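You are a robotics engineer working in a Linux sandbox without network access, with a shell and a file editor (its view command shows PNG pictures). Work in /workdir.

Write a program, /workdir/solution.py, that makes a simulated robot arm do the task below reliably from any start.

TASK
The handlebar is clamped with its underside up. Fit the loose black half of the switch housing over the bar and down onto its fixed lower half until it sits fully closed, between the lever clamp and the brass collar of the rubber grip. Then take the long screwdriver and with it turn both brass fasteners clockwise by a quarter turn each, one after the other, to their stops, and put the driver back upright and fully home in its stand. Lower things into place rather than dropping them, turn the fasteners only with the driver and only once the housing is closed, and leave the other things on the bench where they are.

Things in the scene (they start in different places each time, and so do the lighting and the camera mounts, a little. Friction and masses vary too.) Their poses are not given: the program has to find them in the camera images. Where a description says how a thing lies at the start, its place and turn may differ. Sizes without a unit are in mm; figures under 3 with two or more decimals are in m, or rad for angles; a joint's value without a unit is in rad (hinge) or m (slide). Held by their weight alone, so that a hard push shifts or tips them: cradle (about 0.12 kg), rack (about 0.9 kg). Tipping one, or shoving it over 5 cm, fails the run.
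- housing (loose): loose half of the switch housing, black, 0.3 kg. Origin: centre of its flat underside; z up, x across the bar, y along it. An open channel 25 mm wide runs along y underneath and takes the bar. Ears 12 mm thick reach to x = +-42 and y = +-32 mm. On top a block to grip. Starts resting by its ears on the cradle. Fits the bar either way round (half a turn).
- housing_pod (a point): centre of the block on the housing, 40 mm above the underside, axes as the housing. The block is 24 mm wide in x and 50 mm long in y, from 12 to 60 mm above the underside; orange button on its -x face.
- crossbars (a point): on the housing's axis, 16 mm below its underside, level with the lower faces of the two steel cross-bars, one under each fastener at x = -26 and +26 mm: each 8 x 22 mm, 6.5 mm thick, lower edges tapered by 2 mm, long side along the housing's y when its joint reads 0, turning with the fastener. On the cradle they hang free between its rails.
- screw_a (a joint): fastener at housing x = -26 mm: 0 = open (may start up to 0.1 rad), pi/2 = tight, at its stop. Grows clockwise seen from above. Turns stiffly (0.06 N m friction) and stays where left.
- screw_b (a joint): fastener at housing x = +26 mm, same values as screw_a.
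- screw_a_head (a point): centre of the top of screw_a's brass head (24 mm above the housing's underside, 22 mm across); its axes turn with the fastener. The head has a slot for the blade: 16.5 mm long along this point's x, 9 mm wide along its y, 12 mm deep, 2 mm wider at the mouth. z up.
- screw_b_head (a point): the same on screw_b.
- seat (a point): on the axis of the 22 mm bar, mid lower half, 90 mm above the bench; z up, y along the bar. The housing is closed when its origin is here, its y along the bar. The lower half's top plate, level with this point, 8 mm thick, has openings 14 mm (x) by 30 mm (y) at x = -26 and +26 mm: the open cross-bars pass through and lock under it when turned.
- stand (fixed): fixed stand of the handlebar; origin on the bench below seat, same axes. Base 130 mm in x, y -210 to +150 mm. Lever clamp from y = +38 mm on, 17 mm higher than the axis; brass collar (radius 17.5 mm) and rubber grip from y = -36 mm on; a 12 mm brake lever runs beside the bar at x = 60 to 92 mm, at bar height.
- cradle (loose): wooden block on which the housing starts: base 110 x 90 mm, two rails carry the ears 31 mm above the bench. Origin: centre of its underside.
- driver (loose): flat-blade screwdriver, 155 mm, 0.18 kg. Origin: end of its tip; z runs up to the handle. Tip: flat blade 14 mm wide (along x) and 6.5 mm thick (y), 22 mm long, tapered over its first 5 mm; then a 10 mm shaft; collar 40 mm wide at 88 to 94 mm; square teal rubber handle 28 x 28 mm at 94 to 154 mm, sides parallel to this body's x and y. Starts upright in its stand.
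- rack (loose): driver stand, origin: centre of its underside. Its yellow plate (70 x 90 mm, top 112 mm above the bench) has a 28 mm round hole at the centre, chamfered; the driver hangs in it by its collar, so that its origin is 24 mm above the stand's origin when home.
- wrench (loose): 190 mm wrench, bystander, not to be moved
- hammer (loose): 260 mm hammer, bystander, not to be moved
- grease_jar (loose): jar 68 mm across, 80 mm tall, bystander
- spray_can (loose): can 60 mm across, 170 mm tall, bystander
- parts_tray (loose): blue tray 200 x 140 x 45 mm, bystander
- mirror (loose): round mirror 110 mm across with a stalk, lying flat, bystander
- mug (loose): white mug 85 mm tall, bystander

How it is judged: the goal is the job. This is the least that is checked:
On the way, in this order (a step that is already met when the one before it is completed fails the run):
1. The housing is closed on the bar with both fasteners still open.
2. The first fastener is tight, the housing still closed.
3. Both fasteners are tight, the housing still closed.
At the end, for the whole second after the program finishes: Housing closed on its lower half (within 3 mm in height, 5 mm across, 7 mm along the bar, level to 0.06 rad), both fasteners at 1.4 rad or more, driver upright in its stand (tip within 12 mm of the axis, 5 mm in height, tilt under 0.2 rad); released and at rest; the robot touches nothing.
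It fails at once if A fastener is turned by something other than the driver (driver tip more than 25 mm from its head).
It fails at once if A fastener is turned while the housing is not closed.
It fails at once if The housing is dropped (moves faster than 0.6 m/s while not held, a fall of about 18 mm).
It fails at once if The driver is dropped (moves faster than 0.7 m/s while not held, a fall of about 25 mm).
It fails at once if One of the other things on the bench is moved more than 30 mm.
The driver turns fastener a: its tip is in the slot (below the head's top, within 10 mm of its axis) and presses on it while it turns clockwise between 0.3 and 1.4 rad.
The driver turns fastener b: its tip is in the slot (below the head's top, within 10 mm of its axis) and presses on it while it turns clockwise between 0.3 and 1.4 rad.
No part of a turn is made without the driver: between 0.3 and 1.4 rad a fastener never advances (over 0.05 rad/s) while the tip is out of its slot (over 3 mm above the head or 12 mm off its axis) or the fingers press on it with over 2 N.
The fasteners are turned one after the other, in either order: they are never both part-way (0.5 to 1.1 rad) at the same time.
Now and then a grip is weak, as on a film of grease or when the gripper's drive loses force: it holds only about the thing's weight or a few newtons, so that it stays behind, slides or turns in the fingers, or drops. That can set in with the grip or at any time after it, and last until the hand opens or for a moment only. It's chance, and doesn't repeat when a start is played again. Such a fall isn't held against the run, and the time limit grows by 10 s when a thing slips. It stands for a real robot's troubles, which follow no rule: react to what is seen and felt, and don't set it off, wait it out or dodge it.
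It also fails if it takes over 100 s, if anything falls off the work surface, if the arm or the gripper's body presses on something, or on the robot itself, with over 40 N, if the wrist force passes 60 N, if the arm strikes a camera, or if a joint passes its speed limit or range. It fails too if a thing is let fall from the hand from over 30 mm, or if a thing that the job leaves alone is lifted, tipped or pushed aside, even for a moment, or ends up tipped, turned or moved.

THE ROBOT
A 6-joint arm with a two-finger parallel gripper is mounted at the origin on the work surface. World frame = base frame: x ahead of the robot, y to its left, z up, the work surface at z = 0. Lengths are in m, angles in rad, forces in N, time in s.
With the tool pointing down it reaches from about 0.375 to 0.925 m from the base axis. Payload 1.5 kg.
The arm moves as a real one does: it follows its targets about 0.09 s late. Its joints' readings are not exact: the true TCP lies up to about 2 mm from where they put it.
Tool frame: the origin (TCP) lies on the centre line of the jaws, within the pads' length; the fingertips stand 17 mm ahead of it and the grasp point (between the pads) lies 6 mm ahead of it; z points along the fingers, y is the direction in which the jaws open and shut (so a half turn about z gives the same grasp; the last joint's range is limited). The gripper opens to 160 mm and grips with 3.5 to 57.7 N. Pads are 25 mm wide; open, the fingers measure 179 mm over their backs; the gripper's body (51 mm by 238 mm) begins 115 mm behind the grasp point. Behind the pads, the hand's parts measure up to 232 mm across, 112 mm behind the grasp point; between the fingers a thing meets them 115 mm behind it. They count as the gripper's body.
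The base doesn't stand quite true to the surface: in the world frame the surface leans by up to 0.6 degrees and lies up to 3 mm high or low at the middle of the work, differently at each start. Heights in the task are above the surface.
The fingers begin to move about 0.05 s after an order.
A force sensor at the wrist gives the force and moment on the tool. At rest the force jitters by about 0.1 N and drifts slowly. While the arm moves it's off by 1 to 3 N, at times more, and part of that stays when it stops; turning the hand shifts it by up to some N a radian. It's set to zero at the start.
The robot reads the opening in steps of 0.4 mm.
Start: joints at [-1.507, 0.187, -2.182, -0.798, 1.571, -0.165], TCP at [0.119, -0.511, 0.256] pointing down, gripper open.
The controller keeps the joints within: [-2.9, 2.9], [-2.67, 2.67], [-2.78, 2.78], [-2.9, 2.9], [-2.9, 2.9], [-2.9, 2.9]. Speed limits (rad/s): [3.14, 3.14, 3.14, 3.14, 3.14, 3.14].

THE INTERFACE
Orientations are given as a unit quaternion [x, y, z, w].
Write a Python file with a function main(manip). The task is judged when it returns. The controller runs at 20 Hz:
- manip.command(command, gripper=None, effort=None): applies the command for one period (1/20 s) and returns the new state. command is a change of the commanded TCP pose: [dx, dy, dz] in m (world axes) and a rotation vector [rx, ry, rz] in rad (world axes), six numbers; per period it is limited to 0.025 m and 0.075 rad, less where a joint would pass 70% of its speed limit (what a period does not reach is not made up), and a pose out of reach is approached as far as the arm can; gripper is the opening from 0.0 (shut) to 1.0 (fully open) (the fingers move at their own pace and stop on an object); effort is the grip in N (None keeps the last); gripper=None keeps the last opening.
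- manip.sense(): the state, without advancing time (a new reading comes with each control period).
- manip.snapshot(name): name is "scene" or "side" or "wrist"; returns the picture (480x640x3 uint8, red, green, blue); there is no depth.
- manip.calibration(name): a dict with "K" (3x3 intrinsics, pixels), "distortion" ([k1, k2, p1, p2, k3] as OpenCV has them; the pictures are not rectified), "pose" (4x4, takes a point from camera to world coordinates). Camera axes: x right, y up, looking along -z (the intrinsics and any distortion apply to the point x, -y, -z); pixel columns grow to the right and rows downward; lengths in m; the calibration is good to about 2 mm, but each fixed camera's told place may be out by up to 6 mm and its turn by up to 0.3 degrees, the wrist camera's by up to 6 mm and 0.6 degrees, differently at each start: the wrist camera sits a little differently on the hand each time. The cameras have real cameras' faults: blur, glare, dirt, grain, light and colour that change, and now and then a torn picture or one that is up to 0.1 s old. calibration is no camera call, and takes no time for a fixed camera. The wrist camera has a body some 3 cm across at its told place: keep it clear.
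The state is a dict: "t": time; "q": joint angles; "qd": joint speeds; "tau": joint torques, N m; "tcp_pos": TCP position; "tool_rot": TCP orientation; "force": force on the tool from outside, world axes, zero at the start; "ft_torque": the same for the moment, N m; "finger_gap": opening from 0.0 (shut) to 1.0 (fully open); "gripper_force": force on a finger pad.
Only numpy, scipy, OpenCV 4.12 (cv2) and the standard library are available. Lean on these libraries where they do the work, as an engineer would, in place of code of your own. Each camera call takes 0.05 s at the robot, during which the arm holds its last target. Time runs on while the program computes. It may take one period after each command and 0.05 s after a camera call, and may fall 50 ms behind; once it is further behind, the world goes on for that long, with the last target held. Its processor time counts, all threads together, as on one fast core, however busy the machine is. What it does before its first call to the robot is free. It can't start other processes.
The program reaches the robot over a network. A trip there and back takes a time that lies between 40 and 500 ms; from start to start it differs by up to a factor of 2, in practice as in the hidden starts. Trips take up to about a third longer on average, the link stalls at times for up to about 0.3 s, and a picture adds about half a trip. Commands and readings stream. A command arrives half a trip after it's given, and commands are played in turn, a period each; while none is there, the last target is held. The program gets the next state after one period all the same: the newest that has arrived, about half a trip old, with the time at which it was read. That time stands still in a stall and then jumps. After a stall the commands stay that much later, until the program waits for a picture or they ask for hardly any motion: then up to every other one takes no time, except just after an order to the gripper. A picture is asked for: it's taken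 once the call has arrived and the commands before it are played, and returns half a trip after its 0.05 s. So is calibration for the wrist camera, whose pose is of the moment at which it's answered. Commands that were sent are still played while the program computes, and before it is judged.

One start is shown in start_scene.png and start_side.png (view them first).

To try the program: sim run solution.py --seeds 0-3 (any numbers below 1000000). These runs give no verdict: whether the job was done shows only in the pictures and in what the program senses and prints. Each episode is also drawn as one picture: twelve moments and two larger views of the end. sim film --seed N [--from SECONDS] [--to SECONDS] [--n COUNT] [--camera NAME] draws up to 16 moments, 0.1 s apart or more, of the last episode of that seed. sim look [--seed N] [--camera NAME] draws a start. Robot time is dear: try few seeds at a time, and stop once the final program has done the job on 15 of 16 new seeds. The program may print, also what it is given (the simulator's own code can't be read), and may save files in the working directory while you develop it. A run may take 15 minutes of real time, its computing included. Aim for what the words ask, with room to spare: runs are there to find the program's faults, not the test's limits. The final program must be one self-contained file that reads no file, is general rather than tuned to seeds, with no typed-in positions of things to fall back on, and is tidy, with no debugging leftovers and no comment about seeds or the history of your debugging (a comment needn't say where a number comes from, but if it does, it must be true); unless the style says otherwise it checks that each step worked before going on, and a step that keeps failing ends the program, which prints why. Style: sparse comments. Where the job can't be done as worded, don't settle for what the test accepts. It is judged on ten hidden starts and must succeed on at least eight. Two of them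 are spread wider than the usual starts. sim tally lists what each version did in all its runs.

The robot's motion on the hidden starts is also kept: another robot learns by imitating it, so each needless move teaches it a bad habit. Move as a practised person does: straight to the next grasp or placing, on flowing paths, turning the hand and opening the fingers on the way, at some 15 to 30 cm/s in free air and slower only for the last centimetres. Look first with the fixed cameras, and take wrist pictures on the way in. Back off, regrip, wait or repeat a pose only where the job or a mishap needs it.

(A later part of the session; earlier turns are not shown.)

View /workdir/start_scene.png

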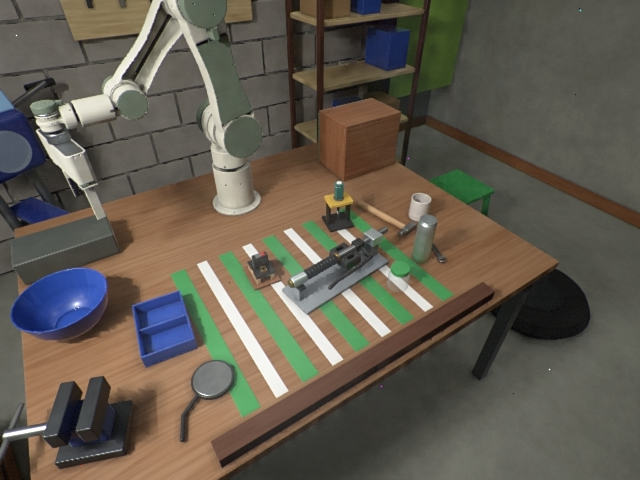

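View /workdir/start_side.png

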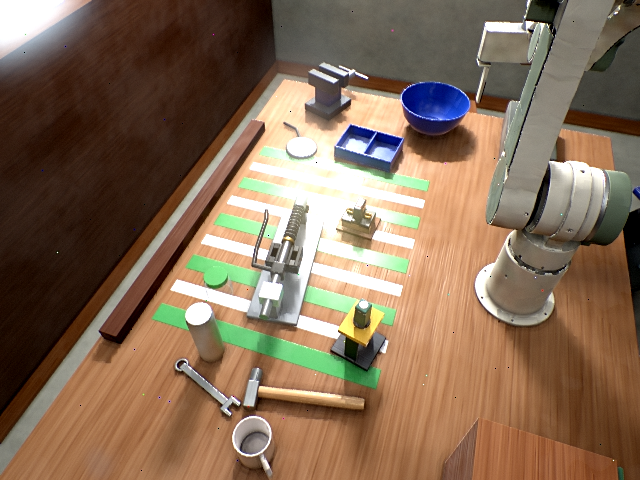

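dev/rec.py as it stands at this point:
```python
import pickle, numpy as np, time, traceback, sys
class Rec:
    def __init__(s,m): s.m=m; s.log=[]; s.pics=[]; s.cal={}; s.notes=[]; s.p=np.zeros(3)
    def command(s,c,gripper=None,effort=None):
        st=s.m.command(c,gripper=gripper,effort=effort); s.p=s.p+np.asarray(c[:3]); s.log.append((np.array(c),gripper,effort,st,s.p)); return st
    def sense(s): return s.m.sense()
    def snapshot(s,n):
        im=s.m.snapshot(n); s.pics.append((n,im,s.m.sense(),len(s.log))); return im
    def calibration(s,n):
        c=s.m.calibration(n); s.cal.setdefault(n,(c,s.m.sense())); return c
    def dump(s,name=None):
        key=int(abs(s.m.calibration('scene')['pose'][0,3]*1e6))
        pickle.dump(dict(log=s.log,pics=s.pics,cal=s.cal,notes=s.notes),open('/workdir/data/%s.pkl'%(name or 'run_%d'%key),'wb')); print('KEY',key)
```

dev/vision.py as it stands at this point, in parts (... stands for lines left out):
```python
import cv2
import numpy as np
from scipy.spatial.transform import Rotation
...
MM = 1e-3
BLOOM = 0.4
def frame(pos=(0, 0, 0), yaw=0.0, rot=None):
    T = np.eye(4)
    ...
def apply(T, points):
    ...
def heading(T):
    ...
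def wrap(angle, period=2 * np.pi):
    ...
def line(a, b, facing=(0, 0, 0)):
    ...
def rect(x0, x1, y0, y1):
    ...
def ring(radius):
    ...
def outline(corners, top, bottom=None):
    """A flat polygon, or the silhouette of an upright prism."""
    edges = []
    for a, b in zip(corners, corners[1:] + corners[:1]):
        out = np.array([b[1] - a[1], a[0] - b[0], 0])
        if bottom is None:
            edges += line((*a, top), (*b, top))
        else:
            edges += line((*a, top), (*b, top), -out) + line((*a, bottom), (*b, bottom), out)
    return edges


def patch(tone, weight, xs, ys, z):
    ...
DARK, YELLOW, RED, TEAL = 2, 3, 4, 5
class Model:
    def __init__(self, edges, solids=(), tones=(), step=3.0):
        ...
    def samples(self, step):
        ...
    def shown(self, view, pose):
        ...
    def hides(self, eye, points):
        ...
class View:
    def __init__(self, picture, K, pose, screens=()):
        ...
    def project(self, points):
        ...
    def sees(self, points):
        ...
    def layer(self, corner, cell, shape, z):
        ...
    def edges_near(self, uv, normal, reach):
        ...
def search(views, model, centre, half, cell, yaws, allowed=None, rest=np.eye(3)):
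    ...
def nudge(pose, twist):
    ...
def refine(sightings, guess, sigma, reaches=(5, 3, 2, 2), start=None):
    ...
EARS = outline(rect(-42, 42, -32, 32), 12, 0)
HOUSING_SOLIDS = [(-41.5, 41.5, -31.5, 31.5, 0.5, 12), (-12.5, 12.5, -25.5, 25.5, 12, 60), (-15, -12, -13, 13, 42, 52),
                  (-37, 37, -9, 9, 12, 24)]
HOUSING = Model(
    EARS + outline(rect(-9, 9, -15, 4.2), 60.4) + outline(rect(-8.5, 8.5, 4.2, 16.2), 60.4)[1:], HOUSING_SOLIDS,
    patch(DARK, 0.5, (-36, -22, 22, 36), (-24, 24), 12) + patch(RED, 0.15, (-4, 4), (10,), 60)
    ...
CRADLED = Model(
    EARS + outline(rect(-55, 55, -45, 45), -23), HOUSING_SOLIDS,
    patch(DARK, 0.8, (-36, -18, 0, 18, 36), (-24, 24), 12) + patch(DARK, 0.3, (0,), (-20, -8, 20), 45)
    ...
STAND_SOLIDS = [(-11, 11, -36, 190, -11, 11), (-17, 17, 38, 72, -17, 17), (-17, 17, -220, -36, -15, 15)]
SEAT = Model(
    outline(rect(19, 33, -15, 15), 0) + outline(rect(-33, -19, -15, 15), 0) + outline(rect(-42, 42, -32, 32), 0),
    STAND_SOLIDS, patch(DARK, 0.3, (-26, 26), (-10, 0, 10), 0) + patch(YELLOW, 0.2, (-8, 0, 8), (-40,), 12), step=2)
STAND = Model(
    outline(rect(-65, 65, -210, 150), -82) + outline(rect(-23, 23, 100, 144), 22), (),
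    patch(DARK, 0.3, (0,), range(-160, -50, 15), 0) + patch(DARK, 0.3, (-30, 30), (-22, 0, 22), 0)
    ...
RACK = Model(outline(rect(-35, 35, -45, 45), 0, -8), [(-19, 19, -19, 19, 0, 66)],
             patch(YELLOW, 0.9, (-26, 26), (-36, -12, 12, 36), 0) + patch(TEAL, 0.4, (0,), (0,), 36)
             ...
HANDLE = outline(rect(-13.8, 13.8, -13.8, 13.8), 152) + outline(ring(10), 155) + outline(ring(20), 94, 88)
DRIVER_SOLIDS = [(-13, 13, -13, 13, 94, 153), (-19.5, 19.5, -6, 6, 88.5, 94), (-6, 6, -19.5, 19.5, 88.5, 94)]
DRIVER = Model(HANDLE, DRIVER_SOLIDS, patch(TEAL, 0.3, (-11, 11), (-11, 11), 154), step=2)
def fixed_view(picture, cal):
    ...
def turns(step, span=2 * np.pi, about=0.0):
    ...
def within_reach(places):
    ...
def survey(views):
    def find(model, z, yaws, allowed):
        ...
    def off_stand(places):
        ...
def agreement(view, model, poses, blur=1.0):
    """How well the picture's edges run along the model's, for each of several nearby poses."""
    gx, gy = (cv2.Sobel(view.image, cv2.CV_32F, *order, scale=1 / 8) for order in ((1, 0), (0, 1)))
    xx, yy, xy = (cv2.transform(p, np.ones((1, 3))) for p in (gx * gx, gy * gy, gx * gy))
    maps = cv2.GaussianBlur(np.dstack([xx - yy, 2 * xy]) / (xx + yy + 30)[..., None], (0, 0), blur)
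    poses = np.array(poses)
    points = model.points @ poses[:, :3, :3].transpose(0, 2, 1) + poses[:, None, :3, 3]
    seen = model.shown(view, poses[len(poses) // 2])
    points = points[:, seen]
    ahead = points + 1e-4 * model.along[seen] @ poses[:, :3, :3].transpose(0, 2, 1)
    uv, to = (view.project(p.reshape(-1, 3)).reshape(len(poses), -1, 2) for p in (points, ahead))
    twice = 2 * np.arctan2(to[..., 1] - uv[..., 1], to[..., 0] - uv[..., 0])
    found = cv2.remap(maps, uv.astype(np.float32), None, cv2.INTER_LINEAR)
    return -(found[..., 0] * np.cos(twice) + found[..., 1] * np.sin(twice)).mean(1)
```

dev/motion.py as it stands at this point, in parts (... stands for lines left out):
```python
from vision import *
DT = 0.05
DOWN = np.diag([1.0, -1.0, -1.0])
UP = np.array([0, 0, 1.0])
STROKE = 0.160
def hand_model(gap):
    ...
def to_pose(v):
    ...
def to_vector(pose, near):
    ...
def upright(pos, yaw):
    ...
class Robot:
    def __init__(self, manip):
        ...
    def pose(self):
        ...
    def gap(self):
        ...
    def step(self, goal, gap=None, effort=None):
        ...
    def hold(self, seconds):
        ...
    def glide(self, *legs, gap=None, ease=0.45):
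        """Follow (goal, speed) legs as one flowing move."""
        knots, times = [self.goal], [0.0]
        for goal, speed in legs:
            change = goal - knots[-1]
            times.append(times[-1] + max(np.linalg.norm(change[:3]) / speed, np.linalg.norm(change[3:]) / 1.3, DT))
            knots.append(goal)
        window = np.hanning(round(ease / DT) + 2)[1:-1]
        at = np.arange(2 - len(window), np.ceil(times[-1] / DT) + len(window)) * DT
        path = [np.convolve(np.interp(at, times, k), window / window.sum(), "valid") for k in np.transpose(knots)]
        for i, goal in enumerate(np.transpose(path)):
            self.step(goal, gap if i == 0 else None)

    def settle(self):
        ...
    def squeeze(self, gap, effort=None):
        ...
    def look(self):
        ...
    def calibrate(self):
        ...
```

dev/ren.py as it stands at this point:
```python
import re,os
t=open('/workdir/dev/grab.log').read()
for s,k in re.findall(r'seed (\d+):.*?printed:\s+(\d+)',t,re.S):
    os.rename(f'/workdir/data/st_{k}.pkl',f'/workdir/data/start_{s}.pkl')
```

```bash
cd /workdir; cat > solution.py <<'E'
"""Close the switch housing on the handlebar, lock both fasteners with the driver and put the driver back."""
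import cv2
import numpy as np
from scipy.spatial.transform import Rotation

MM = 1e-3
DT = 0.05
UP = np.array([0.0, 0.0, 1.0])
DOWN = np.diag([1.0, -1.0, -1.0])
STROKE = 0.160
BLOOM = 0.4  # pixels by which bright areas may spread over an edge


class Mishap(Exception):
    """A step did not work; it may be tried again."""


class Lost(Mishap):
    """The thing has left the fingers."""


class GiveUp(Exception):
    """The job cannot be finished."""


# Geometry

def frame(pos=(0, 0, 0), yaw=0.0, rot=None):
    T = np.eye(4)
    T[:3, :3] = Rotation.from_rotvec([0, 0, yaw]).as_matrix() if rot is None else rot
    T[:3, 3] = pos
    return T


def twisted(twist):
    return frame(twist[:3], rot=Rotation.from_rotvec(twist[3:]).as_matrix())


def apply(T, points):
    return np.asarray(points, float) @ T[:3, :3].T + T[:3, 3]


def heading(T):
    return np.arctan2(T[1, 0], T[0, 0])


def tilt(T):
    return np.arccos(min(abs(T[2, 2]), 1.0))


def wrap(angle, period=2 * np.pi):
    return (angle + period / 2) % period - period / 2


def turns(step, span=2 * np.pi, about=0.0):
    return about + np.arange(-span / 2, span / 2, step)


def to_pose(goal):
    """A goal is the tool's place, its lean about x and y, and its yaw."""
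    return twisted([*goal[:5], 0]) @ frame(yaw=goal[5]) @ frame(rot=DOWN)


def to_goal(pose, near):
    axis = np.cross(UP, -pose[:3, 2])
    lean = axis / max(np.linalg.norm(axis), 1e-9) * np.arccos(np.clip(-pose[2, 2], -1, 1))
    yaw = heading(Rotation.from_rotvec(-lean).as_matrix() @ pose[:3, :3])
    return np.r_[pose[:3, 3], lean[:2], near + wrap(yaw - near)]


def upright(pos, yaw):
    return np.r_[pos, 0, 0, yaw]


def raised(goal, height):
    return goal + [0, 0, height, 0, 0, 0]


# Models, in mm

def line(a, b, facing=(0, 0, 0)):
    """An edge; it counts only for cameras on the side that facing points to."""
    return [(a, b, facing)]


def rect(x0, x1, y0, y1):
    return [(x0, y0), (x1, y0), (x1, y1), (x0, y1)]


def ring(radius):
    return [(radius * np.cos(a), radius * np.sin(a)) for a in np.arange(12) * np.pi / 6]


def outline(corners, top, bottom=None):
    """A flat polygon, or the silhouette of an upright prism."""
    edges = []
    for a, b in zip(corners, corners[1:] + corners[:1]):
        out = np.array([b[1] - a[1], a[0] - b[0], 0])
        if bottom is None:
            edges += line((*a, top), (*b, top))
        else:
            edges += line((*a, top), (*b, top), -out) + line((*a, bottom), (*b, bottom), out)
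    return edges


def patch(tone, weight, xs, ys, z):
    return [(x, y, z, tone, weight / (len(xs) * len(ys))) for x in xs for y in ys]


class Model:
    """Edges that show in pictures, boxes that hide them, and spots of telling tone."""

    def __init__(self, edges, solids=(), tones=(), step=2.0):
        self.edges = np.array(edges, float) * MM
        self.solids = np.array(solids, float).reshape(-1, 3, 2) * MM
        self.tones = np.array(tones, float).reshape(-1, 5) * [MM, MM, MM, 1, 1]
        self.points, self.along, self.facing = self.samples(step * MM)

    def samples(self, step):
        rows = []
        for a, b, facing in self.edges:
            length = np.linalg.norm(b - a)
            n = max(1, round(length / step))
            rows += [(a + (i + 0.5) / n * (b - a), (b - a) / length, facing) for i in range(n)]
        return np.array(rows).transpose(1, 0, 2)

    def hides(self, eye, points):
        ray = points - eye
        ray = np.where(np.abs(ray) < 1e-9, 1e-9, ray)
        t = (self.solids[None] - eye[:, None]) / ray[:, None, :, None]
        enter, leave = np.minimum(t[..., 0], t[..., 1]).max(2), np.maximum(t[..., 0], t[..., 1]).min(2)
        end = 1 - 2.5 * MM / np.linalg.norm(ray, axis=1, keepdims=True)
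        return ((enter < leave) & (enter < end) & (leave > 0)).any(1)

    def shown(self, view, pose):
        eye = apply(np.linalg.inv(pose), view.pose[:3, 3])
        return (view.sees(apply(pose, self.points)) & ~self.hides(eye, self.points)
                & (((eye - self.points) * self.facing).sum(1) >= 0))


DARK, YELLOW, RED, TEAL = 2, 3, 4, 5
EARS = outline(rect(-42, 42, -32, 32), 12, 0)
HOUSING = Model(
    EARS + outline(rect(-9, 9, -15, 4.2), 60.4) + outline(rect(-8.5, 8.5, 4.2, 16.2), 60.4)[1:],
    [(-41.5, 41.5, -31.5, 31.5, 0.5, 12), (-12.5, 12.5, -25.5, 25.5, 12, 60), (-15, -12, -13, 13, 42, 52),
     (-37, 37, -9, 9, 12, 24)],
    patch(DARK, 0.5, (-36, -22, 22, 36), (-24, 24), 12) + patch(RED, 0.15, (-4, 4), (10,), 60)
    + patch(YELLOW, 0.2, (-30, 30), (-7, 7), 22))
CRADLED = Model(
    EARS + outline(rect(-55, 55, -45, 45), -23), (),
    patch(DARK, 0.8, (-36, -18, 0, 18, 36), (-24, 24), 12) + patch(DARK, 0.3, (0,), (-20, -8, 20), 45)
    + patch(DARK, -0.25, (-56, 56), (-30, 0, 30), -5) + patch(DARK, -0.25, (-30, 0, 30), (-48, 48), -5)
    + patch(RED, 0.4, (0,), (10,), 60) + patch(TEAL, -0.5, (-36, 0, 36), (-24, 24), 12))
HEAD = Model([edge for s in (-1, 1) for edge in
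              line((-7, 9 * s, 0), (7, 9 * s, 0)) + line((-7, 5 * s, 0), (7, 5 * s, 0))
              + line((11 * s, -6, 0), (11 * s, 6, 0))], step=1)
SEAT = Model(
    outline(rect(19, 33, -15, 15), 0) + outline(rect(-33, -19, -15, 15), 0) + outline(rect(-42, 42, -32, 32), 0),
    [(-11, 11, -36, 190, -11, 11), (-17, 17, 38, 72, -17, 17), (-17, 17, -220, -36, -15, 15)],
    patch(DARK, 0.3, (-26, 26), (-10, 0, 10), 0) + patch(YELLOW, 0.2, (-8, 0, 8), (-40,), 12))
STAND = Model(
    outline(rect(-65, 65, -210, 150), -82) + outline(rect(-23, 23, 100, 144), 22), (),
    patch(DARK, 0.3, (0,), range(-160, -50, 15), 0) + patch(DARK, 0.3, (-30, 30), (-22, 0, 22), 0)
    + patch(DARK, 0.1, (0,), (48, 62), 0) + patch(DARK, 0.3, (77,), range(-105, 0, 20), 0)
    + patch(DARK, -0.2, (0,), (-195, 122), 15) + patch(YELLOW, 0.1, (0,), (-40,), 8))
RACK = Model(
    outline(rect(-35, 35, -45, 45), 0, -8), [(-19, 19, -19, 19, 0, 66)],
    patch(YELLOW, 0.9, (-26, 26), (-36, -12, 12, 36), 0) + patch(TEAL, 0.4, (0,), (0,), 36)
    + patch(DARK, 0.4, (-30, 30), (-35, 0, 35), -104))
DRIVER_SOLIDS = [(-13, 13, -13, 13, 94, 151), (-19.7, 19.7, -4, 4, 88.5, 94), (-18.3, 18.3, -8, 8, 88.5, 94)]
DRIVER = Model(
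    outline(rect(-13.8, 13.8, -13.8, 13.8), 152, 94) + outline(ring(10), 155) + outline(ring(20), 94, 88),
    DRIVER_SOLIDS, patch(TEAL, 0.3, (-11, 11), (-11, 11), 154))
BLADES = [Model(outline(rect(-x, x, -y, y), 3), DRIVER_SOLIDS, step=0.5) for x, y in ((7, 3.25), (3.25, 7))]


def hand_model(gap, solid):
    g = gap / 2 / MM
    edges = line((25.4, -35, -118.2), (25.4, 35, -118.2))
    solids = [(-25.5, 26.5, -119, 119, -170, -117)]
    for s, tip, far in ((-1, 0, 0), (1, 0.4, 0.8)):
        edges += (line((10, s * (g + tip), 17), (-10, s * (g + tip), 17))
                  + line((-11.3, s * (g + far), 13), (-11.3, s * (g + far), -42))
                  + line((10, s * (g + 2.7), -49.5), (-10, s * (g + 2.7), -49.5))
                  + line((11.6, s * (g + 2.7), 13), (11.6, s * (g + 2.7), -42))
                  + line((12.4, s * (g + 9.05), 14), (12.4, s * (g + 11), -75))
                  + line((12.4, s * (g + 4.5), 17.9), (12.4, s * (g + 8.5), 17.9)))
        solids += [(-13.5, 13.5, *sorted((s * (g - 1), s * (g + 12))), -117, 19),
                   (-14, 14, *sorted((s * g, s * (g + 75))), -117, -88)]
    return Model(edges, solids, step=50) if solid else Model(edges, step=2.5)


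# Vision

def structure(image):
    """Products of the colour gradients along columns (u) and rows (v): uu, vv, uv."""
    u, v = (cv2.Sobel(image, cv2.CV_32F, *order, scale=1 / 8) for order in ((1, 0), (0, 1)))
    return [cv2.transform(p, np.ones((1, 3))) for p in (u * u, v * v, u * v)]


class View:
    """A rectified picture, its camera's pose, and the (model, pose) pairs that screen parts of it."""

    def __init__(self, picture, K, pose, screens=()):
        median = cv2.medianBlur(picture, 3)
        clean = np.where(cv2.absdiff(picture, median) > 40, median, picture)
        self.image = cv2.GaussianBlur(clean.astype(np.float32), (0, 0), 0.7)
        self.K, self.pose, self.screens = K, pose, list(screens)
        self.directions = {}

    def project(self, points):
        c = (points - self.pose[:3, 3]) @ self.pose[:3, :3] @ self.K.T
        return c[..., :2] / np.maximum(c[..., 2:], 1e-3)

    def sees(self, points):
        uv = self.project(points)
        seen = ((uv > 4) & (uv < np.array(self.image.shape[1::-1]) - 5)).all(1)
        for model, pose in self.screens:
            inverse = np.linalg.inv(pose)
            seen &= ~model.hides(apply(inverse, self.pose[:3, 3]), apply(inverse, points))
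        return seen

    def layer(self, corner, cell, shape, z):
        """Maps of edge direction and of the four tones, as if all that is seen lay at height z."""
        plane = np.array([[0, cell, corner[0]], [cell, 0, corner[1]], [0, 0, z], [0, 0, 1]])
        top = cv2.warpPerspective(self.image, self.K @ np.linalg.inv(self.pose)[:3] @ plane, shape[::-1],
                                  flags=cv2.INTER_LINEAR | cv2.WARP_INVERSE_MAP, borderMode=cv2.BORDER_REPLICATE)
        rows, cols = np.mgrid[3:shape[0]:6, 3:shape[1]:6]
        grid = np.c_[corner + cell * np.c_[rows.ravel(), cols.ravel()], np.full(rows.size, z)]
        seen = cv2.resize(self.sees(grid).reshape(rows.shape).astype(np.float32), shape[::-1])
        r, g, b = cv2.split(top)
        light = np.maximum(np.maximum(r, g), b)
        around = (round(0.15 / cell) | 1,) * 2
        mean = cv2.blur(light, around)
        spread = cv2.blur(np.abs(light - mean), around) + 0.05 * mean + 2
        yy, xx, xy = structure(top)
        norm = xx + yy + (0.3 * spread) ** 2
        maps = [(xx - yy) / norm, 2 * xy / norm, np.tanh((mean - light) / (2 * spread))]
        for hue in (np.minimum(r, g) - b, r - g - 2 * np.maximum(g - b, 0), np.minimum(g, b) - r):
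            hue = hue / (mean + 10)
            maps.append(np.clip((hue - np.maximum(cv2.blur(hue, around), -0.05)) / 0.2, 0, 1))
        return np.array(maps) * seen

    def agreement(self, model, poses, blur=1.0):
        """How well the picture's edges run along the model's, for each of several nearby poses."""
        if blur not in self.directions:
            uu, vv, uv = structure(self.image)
            maps = cv2.merge([(uu - vv) / (uu + vv + 30), 2 * uv / (uu + vv + 30)])
            self.directions[blur] = cv2.GaussianBlur(maps, (0, 0), blur)
        poses = np.asarray(poses)
        seen = model.shown(self, poses[len(poses) // 2])
        if not seen.any():
            return np.zeros(len(poses))
        turn = poses[:, :3, :3].transpose(0, 2, 1)
        points = model.points[seen] @ turn + poses[:, None, :3, 3]
        at = self.project(points)
        along = self.project(points + 1e-4 * model.along[seen] @ turn) - at
        twice = 2 * np.arctan2(along[..., 1], along[..., 0], dtype=np.float32)
        found = cv2.remap(self.directions[blur], at.astype(np.float32), None, cv2.INTER_LINEAR)
        return -(found[..., 0] * np.cos(twice) + found[..., 1] * np.sin(twice)).mean(1)

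    def edges_near(self, uv, normal, reach):
        """The likeliest edge along each normal: its offset, how clear it is, and which side is brighter."""
        s = np.arange(-reach - 1.5, reach + 1.6, 0.5)
        side = np.arange(-2, 3)[:, None, None] * (normal[:, ::-1] * [-1, 1])
        at = (uv + side).reshape(-1, 1, 2) + s[:, None] * np.tile(normal, (5, 1))[:, None]
        profile = cv2.remap(self.image, at.astype(np.float32), None, cv2.INTER_LINEAR, borderMode=cv2.BORDER_REPLICATE)
        profile = profile.reshape(5, len(uv), len(s), 3).mean(0)
        change = profile[:, 2:] - profile[:, :-2]
        slope = np.linalg.norm(change, axis=2)
        before, here, after = slope[:, :-2], slope[:, 1:-1], slope[:, 2:]
        s = s[2:-2]
        merit = ((here >= after) & (here > before)) * np.sqrt(here) * np.exp(-(s / reach) ** 2)
        pick = np.arange(len(uv)), merit.argmax(1)
        a, b, c = before[pick], here[pick], after[pick]
        offset = s[pick[1]] + np.clip(0.25 * (a - c) / np.minimum(a - 2 * b + c, -1e-6), -0.5, 0.5)
        return offset, (merit[pick] > 0) * np.clip((b - 2) / 10, 0, 1), np.tanh(change[:, 1:-1][pick].sum(1) / 30)

    def refine(self, model, guess, sigma, pivot=(0, 0, 0), reaches=(5, 3, 2, 2), start=np.zeros(6)):
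        """Fit the model's edges, held to the guess by sigma about pivot: (pose, share of its edges found)."""
        def moved():
            return guess @ frame(pivot) @ twisted(twist) @ frame(np.negative(pivot))

        twist, hold = np.array(start, float), 1 / np.square([*sigma, BLOOM])
        for reach in reaches:
            pose = moved()
            seen = model.shown(self, pose)
            if seen.sum() < 12:
                return guess, 0.0
            points = apply(pose, model.points[seen])
            uv = self.project(points)
            along = self.project(points + 1e-4 * model.along[seen] @ pose[:3, :3].T) - uv
            normal = along[:, ::-1] * [-1, 1] / (np.linalg.norm(along, axis=1, keepdims=True) + 1e-12)
            offset, clear, brighter = self.edges_near(uv, normal, reach)
            shift = ((self.project(points + 1e-5 * pose[:3, :3].T[:, None]) - uv) * normal).sum(2).T / 1e-5
            J = np.c_[shift, np.cross(model.points[seen] - pivot, shift), brighter]
            step = np.zeros(7)
            for scale in np.geomspace(reach, reach / 4, 6):
                w = 0.5 * clear / (1 + ((offset - J @ step) / scale) ** 2) ** 2
                step = np.linalg.solve(J.T @ (J * w[:, None]) + np.diag(hold), J.T @ (w * offset) - hold * [*twist, 0])
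            twist += step[:6]
        return moved(), float(np.mean((np.abs(offset - J @ step) < 1) & (clear > 0.15)))


def search(views, model, centre, half, cell, yaws, allowed=None, rest=np.eye(3)):
    """Best match of a model over the level places around centre and over yaws: (pose, score)."""
    points, along, facing = model.samples(4 * cell) @ rest.T
    flat = (np.abs(along[:, 2]) < 0.5) & ((points * facing).sum(1) <= 0)
    angle = np.arctan2(along[flat, 1], along[flat, 0]) + np.pi / 2
    points = np.vstack([points[flat], model.tones[:, :3] @ rest.T])
    levels, level = np.unique(np.round(points[:, 2] / max(2 * cell, 5 * MM)), return_inverse=True)
    pad = int(np.hypot(*points[:, :2].T).max() / cell) + 2
    n = np.round(np.broadcast_to(half, 2) / cell).astype(int)
    corner, (rows, cols) = centre[:2] - (n + pad) * cell, 2 * n + 1
    heights = [centre[2] + points[level == k, 2].mean() for k in range(len(levels))]
    stacks = [[view.layer(corner, cell, (rows + 2 * pad, cols + 2 * pad), z) for z in heights] for view in views]
    places = np.moveaxis(np.mgrid[-n[0]:n[0] + 1, -n[1]:n[1] + 1], 0, -1) * cell + centre[:2]
    barred = 0 if allowed is None else np.where(allowed(places), 0, 9)
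    best = None, -np.inf
    for yaw in yaws:
        turn = frame(yaw=yaw)
        cells = np.round(apply(turn, points)[:, :2] / cell).astype(int) + pad
        twice = 2 * (angle + yaw)
        terms = [((0, c), (1, s)) for c, s in zip(np.cos(twice) / len(angle), np.sin(twice) / len(angle))]
        terms += [((int(tone), weight),) for tone, weight in model.tones[:, 3:]]
        score = np.zeros((rows, cols), np.float32)
        for layers in stacks:
            match = np.zeros_like(score)
            for (i, j), k, pairs in zip(cells, level, terms):
                for tone, weight in pairs:
                    cv2.scaleAdd(layers[k][tone, i:i + rows, j:j + cols], weight, match, match)
            score += (match + cv2.dilate(match, None)) / (2 * len(views))  # cameras may disagree by a cell
        score -= barred
        at = np.unravel_index(score.argmax(), score.shape)
        if score[at] > best[1]:
            best = frame([*places[at], centre[2]], rot=turn[:3, :3] @ rest), float(score[at])
    return best


def find_on_bench(views, model, height, yaws, allowed):
    def reachable(places):
        return (np.abs(np.linalg.norm(places, axis=-1) - 0.63) < 0.30) & allowed(places)

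    pose, _ = search(views, model, np.array([0.58, 0, height]), (0.32, 0.5), 6 * MM, yaws, reachable)
    return search(views, model, pose[:3, 3], 0.012, 3 * MM, turns(0.03, 0.3, heading(pose)))[0]


def standing(across, height):
    """How far a thing that stands on the level may be from a guess."""
    return [across, across, height, 0.005, 0.005, 0.1]


# The robot

class Robot:
    def __init__(self, manip):
        self.manip = manip
        cal = manip.calibration("wrist")
        self.state = manip.sense()
        self.K = cal["K"]
        self.told = np.linalg.inv(self.pose) @ (cal["pose"] * [1, -1, -1, 1])
        self.camera = self.told
        self.goal = to_goal(self.pose, self.state["q"][0] - self.state["q"][5])
        self.held_gap = None
        self.fresh = True

    @property
    def pose(self):
        return frame(self.state["tcp_pos"], rot=Rotation.from_quat(self.state["tool_rot"]).as_matrix())

    @property
    def gap(self):
        return self.state["finger_gap"] * STROKE

    def step(self, goal, gap=None, effort=None):
        turn = Rotation.from_matrix(to_pose(goal)[:3, :3] @ to_pose(self.goal)[:3, :3].T).as_rotvec()
        before = self.state["t"]
        self.state = self.manip.command(np.r_[goal[:3] - self.goal[:3], turn],
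                                        gripper=None if gap is None else gap / STROKE, effort=effort)
        self.goal, self.fresh = np.array(goal, float), self.state["t"] > before
        if self.held_gap is not None and self.gap < self.held_gap - 5 * MM:
            self.held_gap = None
            raise Lost("it slipped out of the fingers")

    def glide(self, *legs, gap=None, ease=0.45):
        """Follow (goal, speed) legs as one flowing move."""
        knots, times = [self.goal], [0.0]
        for goal, speed in legs:
            change = goal - knots[-1]
            times.append(times[-1] + max(np.linalg.norm(change[:3]) / speed, np.linalg.norm(change[3:]) / 1.3, DT))
            knots.append(goal)
        window = np.hanning(round(ease / DT) + 2)[1:-1]
        at = np.arange(2 - len(window), np.ceil(times[-1] / DT) + len(window)) * DT
        path = [np.convolve(np.interp(at, times, k), window / window.sum(), "valid") for k in np.transpose(knots)]
        for i, goal in enumerate(np.transpose(path)):
            self.step(goal, gap if i == 0 else None)

    def route(self, goal, height, lift=0.0, drop=0.04):
        """Legs to goal that cross the bench with the tool at height; lift and drop are the ends' run-outs."""
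        start, span = self.goal, np.linalg.norm(goal[:2] - self.goal[:2])
        if span < lift + drop + 0.02:
            return [(goal, 0.15)]
        legs = []
        shares = [lift / span] if start[2] < height - 0.005 else []
        middle = np.clip(-start[:2] @ (goal - start)[:2] / span ** 2, 0, 1)
        if lift / span < middle < 1 - drop / span and np.linalg.norm((start + middle * (goal - start))[:2]) < 0.39:
            shares.append(middle)
        if goal[2] < height - 0.005:
            shares.append(1 - drop / span)
        for share in shares:
            via = start + share * (goal - start)
            via[2] = max(via[2], height)
            via[:2] *= max(1, 0.39 / np.linalg.norm(via[:2])) if share else 1
            legs.append((via, 0.28 if share else 0.2))
        return legs + [(goal, 0.18 if goal[2] < height - 0.005 else 0.26)]

    def settle(self):
        recent = []
        for _ in range(30):
            self.step(self.goal)
            if self.fresh:
                recent.append(to_goal(self.pose, self.goal[5]))
            if len(recent) >= 3:
                moved = np.ptp(recent[-3:], axis=0)
                if np.linalg.norm(moved[:3]) < 0.6 * MM and np.linalg.norm(moved[3:]) < 0.004:
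                    return

    def rebase(self):
        """At rest in free air, count further moves from where the tool really is."""
        self.goal = to_goal(self.pose, self.goal[5])

    def grasp(self, width, effort):
        self.step(self.goal, 0.0, effort)
        gaps = []
        for _ in range(40):
            self.step(self.goal)
            if self.fresh:
                gaps.append(self.gap)
            if len(gaps) > 1 and self.state["gripper_force"] > 1 and abs(gaps[-1] - gaps[-2]) < 0.5 * MM:
                break
        if abs(self.gap - width) > 4 * MM:
            raise Mishap(f"the fingers closed to {self.gap / MM:.0f} mm instead of {width / MM:.0f} mm")
        self.held_gap = self.gap

    def release(self, gap):
        self.held_gap = None
        self.step(self.goal, gap)
        for _ in range(40):
            if self.gap > gap - 2 * MM:
                return
            self.step(self.goal)

    def fixed_views(self):
        views = []
        for name in ("scene", "side"):
            picture, cal = self.manip.snapshot(name), self.manip.calibration(name)
            views.append(View(cv2.undistort(picture, cal["K"], cal["distortion"]), cal["K"],
                              cal["pose"] * [1, -1, -1, 1]))
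        return views

    def look(self):
        picture = self.manip.snapshot("wrist")
        self.state = self.manip.sense()
        return View(picture, self.K, self.pose @ self.camera, [(hand_model(self.gap, True), self.pose)])

    def calibrate(self):
        """Find how the wrist camera sits on the hand from the fingers in its picture."""
        shifts = np.mgrid[-8:9, -8:9, -8:9:2].reshape(3, -1).T * MM
        poses = np.tile(np.eye(4), (len(shifts), 1, 1))
        poses[:, :3, 3] = shifts
        for _ in range(3):
            view, fingers = View(self.manip.snapshot("wrist"), self.K, self.told), hand_model(self.gap, False)
            start = [*shifts[view.agreement(fingers, poses, 1.5).argmax()], 0, 0, 0]
            hand, share = view.refine(fingers, np.eye(4), [4 * MM] * 3 + [0.005] * 3,
                                      reaches=(6, 4, 3, 2, 2), start=start)
            note("cal", share, (np.linalg.inv(hand) @ self.told - self.told)[:3, 3])
            if share > 0.6:
                self.camera = np.linalg.inv(hand) @ self.told
                return
        raise GiveUp("the fingers are not to be made out in the wrist picture")

    def lower(self, grip, place, free, tare):
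        """Lower the held thing onto place by feel, giving way sideways; no contact is due above the height free.

        Returns the height over place at which it stopped and whether something bears it there."""
        aim, touched, heights, pressed = np.zeros(2), False, [], 0
        for _ in range(160):
            if not self.fresh:
                self.step(self.goal)
                continue
            offset = apply(self.pose, grip[:3, 3]) - place[:3, 3]
            force, height = self.state["force"] - tare, offset[2]
            side = np.linalg.norm(force[:2])
            if height > free and np.linalg.norm(force) < 3:
                tare = tare + 0.3 * force
            goal = self.goal.copy()
            if side > 1.5 and height < free:
                give = force[:2] * min(0.04 * MM * (1 - 1.5 / side), 0.3 * MM / side)
                goal[:2] += give
                aim = offset[:2]
            elif force[2] < 2:
                goal[:2] += 0.12 * np.clip(aim - offset[:2], -2 * MM, 2 * MM)
            if force[2] > 3.5 and not touched:
                touched, goal[2] = True, max(goal[2], self.pose[2, 3] - 0.6 * MM)
            elif touched and force[2] > 1:
                goal[2] -= np.clip(0.02 * MM * (7 - force[2]), -0.6 * MM, 0.15 * MM)
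            else:
                speed = 0.008 if height < 4.5 * MM or touched and height > free - 5 * MM else 0.02
                goal[2] = max(goal[2] - speed * DT, self.pose[2, 3] - 4 * MM)
            heights.append(height)
            pressed = pressed + 1 if force[2] > 3 else 0
            note("  lower", offset / MM, force, (goal[2] - self.pose[2, 3]) / MM, level=2)
            patience = 3 if height < 3.5 * MM else 16
            if pressed >= patience and np.ptp(heights[-patience:]) < 0.3 * MM:
                return height, True
            if height < -5 * MM or np.linalg.norm(aim) > 6 * MM:
                break
            self.step(goal)
        return height, False


def note(*args, level=1):
    pass


# The job

CROSSING = 0.225  # tool height at which the empty hand clears the tallest things
HOUSING_GRIP, DRIVER_GRIP = 0.043, 0.118  # tool height over each thing's origin
HEAD_TOP, SLOT_DEPTH, DRIVER_DROP = 0.024, 0.012, 0.088
BACKLASH = 0.19  # of the blade in the slot


class Job:
    def __init__(self, manip):
        self.robot = Robot(manip)
        self.robot.calibrate()
        views = self.robot.fixed_views()
        self.seat = find_on_bench(views, STAND, 0.090, turns(0.06), lambda places: True)
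        self.rack = find_on_bench(views, RACK, 0.112, turns(0.2, np.pi), self.off_stand)
        self.housing = find_on_bench(views, CRADLED, 0.031, turns(0.2), self.off_fixtures)
        self.driver = self.rack @ frame(-DRIVER_DROP * UP)
        self.grip = None  # pose of the held thing in the tool frame
        self.blade = None  # turn of the blade against the handle's frame
        self.tight = set()

    def off_stand(self, places):
        own = (places - self.seat[:2, 3]) @ self.seat[:2, :2]
        return (np.abs(own - [0, -0.03]) > [0.09, 0.205]).any(-1)

    def off_fixtures(self, places):
        return self.off_stand(places) & (np.linalg.norm(places - self.rack[:2, 3], axis=-1) > 0.085)

    def run(self):
        self.persist("close the housing", self.close_housing)
        self.persist("turn the fasteners", self.turn_fasteners)
        self.persist("put the driver back", self.stow_driver)

    @staticmethod
    def persist(what, step, tries=5):
        for _ in range(tries):
            try:
                return step()
            except Mishap as mishap:
                print(f"trouble while trying to {what}: {mishap}")
        raise GiveUp(f"could not {what} in {tries} tries")

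    def sight(self, what, measure):
        """Take wrist pictures until measure finds enough of its model's edges in one."""
        for _ in range(3):
            pose, share = measure(self.robot.look())
            note(what, pose, share)
            if share > 0.45:
                return pose
        raise Mishap(f"{what} is not to be seen where it should be")

    def hold_at(self, place):
        """The tool goal that brings the held thing to place; a slight tilt in the hand is left alone."""
        goal = to_goal(place @ np.linalg.inv(self.grip), self.robot.goal[5])
        if np.linalg.norm(goal[3:5]) < 0.025:
            goal[3:5] = 0
            goal[:3] = place[:3, 3] - to_pose(goal)[:3, :3] @ self.grip[:3, 3]
        return goal

    def look_down_on(self, pos, height, yaw, gap):
        """Go where the wrist camera looks straight down on pos, just short of it."""
        goal = upright(pos + apply(frame(yaw=yaw), [-0.045, 0, height]), yaw)
        goal[:2] *= max(1, 0.385 / np.linalg.norm(goal[:2]))
        self.robot.glide(*self.robot.route(goal, CROSSING), gap=gap)
        self.robot.settle()

    def take(self, thing, height, clear, width, effort):
        """Grasp across the thing's y, at height over its origin, coming in along its z from clear above that."""
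        robot = self.robot
        goal = to_goal(thing @ frame(height * UP, rot=DOWN), robot.goal[5])
        above = np.r_[apply(thing, (height + clear) * UP), goal[3:]]
        if tilt(thing) < 0.04:
            goal[3:5] = above[3:5] = 0
        robot.glide((above, 0.16), (goal, 0.12))
        robot.settle()
        try:
            robot.grasp(width, effort)
        except Mishap:
            robot.release(width + 0.03)
            robot.glide((above, 0.15))
            raise
        grip = np.linalg.inv(robot.pose) @ thing
        self.grip = frame([grip[0, 3], 0, grip[2, 3]], rot=DOWN)

    def in_hand(self, view, model, pivot):
        """Measure how the thing sits between the pads, where it can slide and swing."""
        pose, pivot = self.robot.pose, pivot * UP
        flip = frame(yaw=self.flip if model is HOUSING else 0)
        guess = pose @ self.grip @ flip
        fit, share = view.refine(model, guess, [0.6 * MM, 0.4 * MM, 2 * MM, 0.002, 0.006, 0.004], pivot)
        note("in hand", np.linalg.inv(pose) @ fit, share)
        if share < 0.6:
            slips = np.mgrid[-9:10:1.5, 0:1, -36:13:2, 0:1, -0.42:0.43:0.03, 0:1].reshape(6, -1).T * ([MM] * 3 + [1] * 3)
            moves = np.tile(np.eye(4), (len(slips), 1, 1))
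            moves[:, :3, :3] = Rotation.from_rotvec(slips[:, 3:]).as_matrix()
            moves[:, :3, 3] = slips[:, :3] + pivot - moves[:, :3, :3] @ pivot
            for k in np.argsort(-view.agreement(model, guess @ moves, 1.5))[:3]:
                other = view.refine(model, guess @ moves[k], [3 * MM, 0.4 * MM, 4 * MM, 0.002, 0.05, 0.004], pivot)
                note("slid?", np.linalg.inv(pose) @ other[0], other[1])
                if other[1] > share + 0.08:
                    fit, share = other
        view.screens.append((model, fit))
        if share > 0.4:
            self.grip = np.linalg.inv(pose) @ fit @ flip
        return share > 0.4

    # The housing

    def pick_housing(self):
        def measure(view):
            guess, _ = search([view], HOUSING, self.housing[:3, 3], 0.035, 1.5 * MM, turns(0.08))
            return view.refine(HOUSING, guess, standing(5 * MM, 3 * MM))

        self.look_down_on(self.housing[:3, 3], 0.125, wrap(heading(self.housing), np.pi), 0.078)
        self.robot.rebase()
        self.housing = self.sight("the housing", measure)
        yaw = heading(self.housing)
        self.flip = wrap(yaw - self.robot.goal[5], np.pi) - wrap(yaw - self.robot.goal[5])
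        self.take(self.housing @ frame(yaw=self.flip), HOUSING_GRIP, 0.035, 0.050, 35)

    def close_housing(self):
        def measure_seat(view):
            if not self.in_hand(view, HOUSING, 0.045):
                return self.seat, 0.0
            guess, _ = search([view], SEAT, self.seat[:3, 3], 0.022, MM, turns(0.025, 0.3, heading(self.seat)))
            return view.refine(SEAT, guess, standing(5 * MM, 3 * MM))

        robot = self.robot
        if robot.held_gap is None:
            self.pick_housing()
        place = frame(self.seat[:3, 3], wrap(heading(self.seat), np.pi))
        vantage = self.hold_at(place @ frame([-0.08, 0, 0.06]))
        lift = np.r_[robot.goal[:2], max(robot.goal[2], vantage[2] - 0.025), robot.goal[3:]]
        robot.glide((lift, 0.18), (vantage, 0.25))
        robot.settle()
        self.seat = self.sight("the lower half", measure_seat)
        place = frame(self.seat[:3, 3], wrap(heading(self.seat), np.pi))
        goal, tare = self.hold_at(place), robot.state["force"]
        robot.glide((raised(goal, 0.045), 0.16), (raised(goal, 0.025), 0.06), ease=0.4)
        height, borne = robot.lower(self.grip, place, 0.019, tare)
        note("lowered", height / MM, borne)
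        if height > 4 * MM:
            robot.glide((raised(robot.goal, 0.045), 0.1))
            raise Mishap(f"the housing stopped {height / MM:.0f} mm short of closed")
        self.housing = robot.pose @ self.grip @ frame(yaw=self.flip)
        robot.release(0.070)
        self.check_closed(self.robot.look())

    def check_closed(self, view):
        guess = frame([*self.housing[:2, 3], self.seat[2, 3]], heading(self.housing))
        fit, share = view.refine(HOUSING, guess, [1.5 * MM, 2 * MM, 1.5 * MM, 0.01, 0.01, 0.03])
        offset = np.linalg.inv(self.seat) @ fit
        note("closed", offset, share)
        self.housing = fit
        if share < 0.4 or (np.abs(offset[:3, 3]) > [4 * MM, 6 * MM, 3 * MM]).any() or tilt(offset) > 0.05:
            raise Mishap("the housing does not look closed")

    # The driver

    def pick_driver(self):
        def measure(view):
            guess, _ = search([view], RACK, self.rack[:3, 3], 0.03, 1.5 * MM, turns(0.06, np.pi))
            rack, share = view.refine(RACK, guess, standing(5 * MM, 3 * MM))
            note("rack", rack, share)
            if share < 0.45:
                return rack, share
            self.rack = rack
            guess, _ = search([view], DRIVER, rack[:3, 3] - DRIVER_DROP * UP, 0.011, MM, turns(0.06, np.pi / 2))
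            return view.refine(DRIVER, guess, standing(3 * MM, 0.7 * MM), pivot=0.12 * UP)

        robot = self.robot
        facing = wrap(heading(self.rack), np.pi)
        self.look_down_on(self.rack[:3, 3], 0.12, facing, 0.066)
        driver = self.sight("the driver", measure)
        self.driver = frame(driver[:3, 3], facing + wrap(heading(driver) - facing, np.pi / 2))
        self.blade = None
        self.take(self.driver, DRIVER_GRIP, 0.062, 0.028, 45)

    def head(self, side):
        """The frame of an open fastener's head, on the side of the housing nearer the robot (-1) or further (1)."""
        return frame(self.housing[:3, 3], wrap(heading(self.housing), np.pi)) @ frame([0.026 * side, 0, HEAD_TOP])

    def slot_turn(self, view, side):
        """How far a fastener looks turned, and how clearly."""
        angles = np.arange(-0.1, 1.7, 0.02)
        poses = [self.head(side) @ frame(yaw=-a) for a in angles]
        view.screens.append((Model(EARS, [(-15, 15, -25, 25, 26, 61)]), self.housing))
        match = view.agreement(HEAD, poses)
        view.screens.pop()
        note("slot", side, angles[match.argmax()], match.max(), match[:14].max(), match[-14:].max())
        return angles[match.argmax()], match.max()

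    def blade_turn(self, view):
        """The square handle hides which way the blade lies; its end peeps out past the collar."""
        driver = self.robot.pose @ self.grip
        poses = [driver @ frame([x * MM, y * MM, 0]) for x in (-1, -0.5, 0, 0.5, 1) for y in (-0.5, 0, 0.5)]
        screen = view.screens.pop()
        along, across = (view.agreement(blade, poses, 0.7).max() for blade in BLADES)
        view.screens.append(screen)
        note("blade", along, across)
        return np.pi / 2 if across > along + 0.15 else 0.0

    def over_slot(self, side, angle):
        """The driver's pose with its tip on the slot's floor, turned so that the wrist has room for the turn."""
        head = self.head(side)
        least = np.arctan2(head[1, 3], head[0, 3]) - 0.75
        yaw = least + (heading(head) - angle - (self.blade or 0.0) - least) % np.pi
        return head[:3, 3] - SLOT_DEPTH * UP, yaw

    def holding(self, tip, yaw):
        goal = self.hold_at(frame(tip, yaw))
        goal[5] = yaw + wrap(goal[5] - yaw)
        return goal

    def inspect(self):
        """Measure driver and housing afresh; returns each fastener's turn and how clear that is."""
        for _ in range(3):
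            view = self.robot.look()
            if not self.in_hand(view, DRIVER, 0.125):
                continue
            if self.blade is None:
                self.blade = self.blade_turn(view)
            try:
                self.check_closed(view)
            except Mishap:
                continue
            return {side: self.slot_turn(view, side) for side in (1, -1)}
        raise Mishap("driver and closed housing are not to be seen where they should be")

    def turn_fasteners(self):
        robot = self.robot
        if robot.held_gap is None:
            self.pick_driver()
        _, yaw = self.over_slot(1, 0.05)
        over_block = self.housing[2, 3] + 0.072
        vantage = self.holding(np.r_[apply(frame(self.housing[:3, 3], yaw), [-0.06, 0, 0])[:2], over_block], yaw)
        lift = np.r_[robot.goal[:2], max(robot.goal[2], vantage[2] - 0.012), robot.goal[3:]]
        robot.glide((lift, 0.2), (vantage, 0.25))
        robot.settle()
        slots = self.inspect()
        for side in (1, -1):
            if side in self.tight:
                continue
            angle = np.clip(slots[side][0], 0, 0.1) if slots[side][1] > 0.3 else 0.05
            tip, yaw = self.over_slot(side, angle)
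            if robot.goal[2] < vantage[2] - 0.01:
                high = vantage[2] - robot.goal[2]
                hover = raised(self.holding(tip, yaw), 0.030)
                over = np.r_[hover[:2], vantage[2], hover[3:]]
                first = robot.goal + [0, 0, high, 0, 0, 0.3 * (hover[5] - robot.goal[5])]
                over[5] -= 0.3 * (hover[5] - robot.goal[5])
                robot.glide((first, 0.15), (over, 0.15), (hover, 0.12), ease=0.35)
                robot.settle()
                self.inspect()
                tip, yaw = self.over_slot(side, angle)
                approach = []
            else:
                goal = self.holding(tip, yaw)
                approach = [(np.r_[goal[:2], vantage[2], goal[3:]], 0.18)]
            self.turn_fastener(side, tip, yaw, angle, approach)

    def turn_fastener(self, side, tip, yaw, angle, approach):
        robot = self.robot
        tare = robot.state["force"]
        goal = self.holding(tip, yaw)
        if approach:
            approach.append((raised(goal, 0.030), 0.12))
        robot.glide(*approach, (raised(goal, 0.021), 0.06), ease=0.35)
        height, borne = robot.lower(self.grip, frame(tip), 0.015, tare)
        note("lowered", height / MM, borne)
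        if height > 5 * MM:
            robot.glide((raised(robot.goal, 0.025), 0.1))
            raise Mishap(f"the blade stopped {height / MM:.0f} mm short of the slot's floor")
        turned, stopped = self.twist(np.pi / 2 - angle + BACKLASH)
        note("turned", turned, stopped, np.pi / 2 - angle + BACKLASH)
        robot.glide((raised(robot.goal, 0.020), 0.08), ease=0.25)
        if not stopped:
            raise Mishap("the fastener's stop was not felt where it should be")
        self.tight.add(side)

    def twist(self, due):
        """Turn clockwise about the blade until the stop is felt, then ease off: (angle, stop felt near due)."""
        robot = self.robot
        start, force0, torque0 = robot.pose, robot.state["force"], robot.state["ft_torque"][2]
        arm = to_pose(robot.goal)[:3, :3] @ self.grip[:3, 3]
        axis, base = robot.goal[:3] + arm, robot.goal.copy()

        def turn_to(angle):
            pose = frame(axis, -angle) @ frame(-arm, rot=to_pose(base)[:3, :3])
            robot.step(to_goal(pose, robot.goal[5]))

        sent, rate, stopped = 0.0, 0.0, False
        while sent < due + 0.35:
            force = robot.state["force"] - force0
            torque = robot.state["ft_torque"][2] - torque0
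            turned = base[5] - to_goal(robot.pose, robot.goal[5])[5]
            note("  twist", sent, turned, force, torque, robot.gap / MM, level=2)
            if torque > 0.2:
                stopped = True
                break
            if robot.fresh:
                axis += 0.03 * MM * np.sign(force) * np.clip(np.abs(force) - [2.5, 2.5, 4], 0, 8)
                rate = min(rate + 0.3, 1.3, max(0.3, 3.5 * (due - 0.05 - sent)))
                sent += rate * DT
            turn_to(sent)
        for share in (0.3, 0.6, 0.85, 1.0):
            turn_to(sent + share * (turned - 0.7 * BACKLASH - sent))
        return turned, stopped and turned > due - 0.13

    def stow_driver(self):
        def measure_rack(view):
            if not self.in_hand(view, DRIVER, 0.125):
                return self.rack, 0.0
            return view.refine(RACK, self.rack, standing(2 * MM, MM))

        robot = self.robot
        yaw = robot.goal[5]
        home = self.rack[:3, 3] - DRIVER_DROP * UP
        vantage = self.holding(home + (DRIVER_DROP + 0.025) * UP, yaw)
        lift = np.r_[robot.goal[:2], max(robot.goal[2], vantage[2] + 0.02), robot.goal[3:]]
        robot.glide((lift, 0.15), (vantage, 0.25))
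        robot.settle()
        self.rack = self.sight("the driver's stand", measure_rack)
        home = self.rack[:3, 3] - DRIVER_DROP * UP
        goal, tare = self.holding(home, yaw), robot.state["force"]
        robot.glide((raised(goal, DRIVER_DROP + 0.01), 0.1), (raised(goal, 0.02), 0.15), (raised(goal, 0.008), 0.06),
                    ease=0.35)
        height, borne = robot.lower(self.grip, frame(home), 0.004, tare)
        note("lowered", height / MM, borne)
        if height > 5 * MM:
            raise Mishap(f"the driver stopped {height / MM:.0f} mm short of home")
        self.driver = robot.pose @ self.grip
        robot.release(0.056)
        robot.glide((raised(robot.goal, 0.08), 0.2))
        robot.settle()
        self.sight("the stowed driver", lambda view: view.refine(DRIVER, self.driver, standing(2 * MM, MM), 0.12 * UP))


def main(manip):
    cv2.setNumThreads(1)
    try:
        Job(manip).run()
        print("done: housing closed, both fasteners tight, driver home")
    except GiveUp as reason:
        print(f"giving up: {reason}")
E
cat > dev/run.py <<'E'
import sys; sys.path[:0]=['/workdir','/workdir/dev']; sys.dont_write_bytecode=True
import numpy as np, solution as S, traceback
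from rec import Rec
from scipy.spatial.transform import Rotation
np.set_printoptions(precision=2,suppress=True,linewidth=150)
def fmt(a):
    if isinstance(a,np.ndarray) and a.shape==(4,4): return '%s %s'%((a[:3,3]*1e3).round(1),np.array2string(Rotation.from_matrix(a[:3,:3]).as_euler('zyx'),precision=3))
    if isinstance(a,(float,np.floating)): return '%.3f'%a
    return str(a)
def main(m):
    m=Rec(m)
    def note(*a,level=1):
        m.notes.append((m.sense()['t'],len(m.log),len(m.pics),level,a))
    S.note=note; S.print=lambda *a: note('!!',*a)
    try: S.main(m)
    except Exception: traceback.print_exc(file=sys.stdout)
    finally:
        for t,_,_,l,a in m.notes:
            if l==1: print('%5.1f'%t,*map(fmt,a))
        m.dump()
E
cat > dev/go.sh <<'E'
#!/bin/bash
cd /workdir; sim run ${2:-dev/run.py} --seeds $1 > dev/last.log 2>&1
python3 - <<'P'
import re,os
t=open('/workdir/dev/last.log').read()
for blk in re.split(r'(?m)^(?=seed \d+:)',t):
    m=re.match(r'seed (\d+):.*?KEY (\d+)',blk,re.S)
    if m and os.path.exists(f'/workdir/data/run_{m[2]}.pkl'): os.rename(f'/workdir/data/run_{m[2]}.pkl',f'/workdir/data/r{m[1]}.pkl')
P
cat dev/last.log >> dev/all.log; cat dev/last.log
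E
chmod +x dev/go.sh; dev/go.sh 2
```

```text
seed 2: ran (58.98 s, 0.6 s of it while the program computed)
  peaks (forces smoothed over 0.04 s; joint_speed as a share of its limit): {'wrist_N': 14.02, 'joint_speed': 0.41}
  printed:
      0.4 cal 1.000 [ 0.01 -0.    0.  ]
      5.5 the housing [437.6 317.   30.6] [-0.182  0.001  0.002] 0.806
     10.1 in hand [-0.7 -0.2 44. ] [ 0.003  0.002 -3.141] 0.733
     10.1 the lower half [707.7   4.3  86.9] [-0.163  0.     0.   ] 0.915
     13.2 lowered -0.346 True
     13.7 closed [-0.4  1.  -2.1] [0.002 0.003 0.021] 0.848
     16.0 rack [ 527.8 -166.1  108.6] [-0.207 -0.     0.   ] 0.956
     16.0 the driver [ 527.5 -166.7   20.5] [-0.394  0.     0.001] 0.718
     20.6 in hand [ -0.8   0.1 118.8] [ 0.     0.001 -3.141] 0.738
     20.6 blade 0.511 -0.124
     20.6 closed [2.  1.5 0.4] [ 0.002 -0.002  0.014] 0.888
     20.6 slot 1 0.080 0.866 0.866 0.160
     20.6 slot -1 0.020 0.843 0.843 0.166
     23.5 lowered -0.163 True
     26.8 turned 1.947 True 1.681
     29.5 in hand [ -0.7   0.2 118.9] [ 0.     0.001 -3.141] 0.744
     29.5 closed [-0.4  2.6  1.9] [ 0.001 -0.012  0.003] 0.753
     29.5 slot 1 1.580 0.805 0.284 0.805
     29.5 slot -1 0.240 0.398 0.372 0.277
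     32.1 lowered -1.660 True
     35.5 turned 2.017 False 1.741
     36.0 !! trouble while trying to turn the fasteners: the fastener's stop was not felt where it should be
     38.6 in hand [ -0.9   0.2 119.1] [ 0.     0.001 -3.141] 0.720
     38.6 closed [-1.5  2.6  0.8] [-0.    -0.004  0.009] 0.811
     38.6 slot 1 1.560 0.874 0.309 0.874
     38.6 slot -1 1.580 0.838 0.280 0.838
     41.3 lowered 6.757 True
     41.9 !! trouble while trying to turn the fasteners: the blade stopped 7 mm short of the slot's floor
     43.2 in hand [ -0.9   0.2 119.1] [ 0.     0.001 -3.141] 0.768
     43.2 closed [-1.5  2.7  0.7] [ 0.003 -0.004  0.013] 0.869
     43.2 slot 1 1.580 0.877 0.317 0.877
     43.2 slot -1 1.580 0.851 0.265 0.851
     47.6 lowered 6.602 True
     48.2 !! trouble while trying to turn the fasteners: the blade stopped 7 mm short of the slot's floor
     49.4 in hand [ -0.9   0.2 119.2] [ 0.     0.001 -3.141] 0.768
     49.4 closed [-1.3  2.7  0.8] [ 0.003 -0.004  0.013] 0.874
     49.4 slot 1 1.560 0.877 0.319 0.877
     49.4 slot -1 1.560 0.837 0.276 0.837
     52.2 lowered 6.537 True
     52.9 !! trouble while trying to turn the fasteners: the blade stopped 7 mm short of the slot's floor
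     54.1 in hand [ -0.8   0.1 119.2] [ 0.     0.    -3.141] 0.768
     54.1 closed [-1.5  2.6  0.6] [ 0.003 -0.004  0.013] 0.840
     54.1 slot 1 1.580 0.876 0.320 0.876
     54.1 slot -1 1.560 0.861 0.260 0.861
     56.9 lowered 6.744 True
     57.6 !! trouble while trying to turn the fasteners: the blade stopped 7 mm short of the slot's floor
     57.6 !! giving up: could not turn the fasteners in 5 tries
    KEY 1304840
seed 2 drawn, picture: /workdir/pics/film_28_2.png
1 run
```

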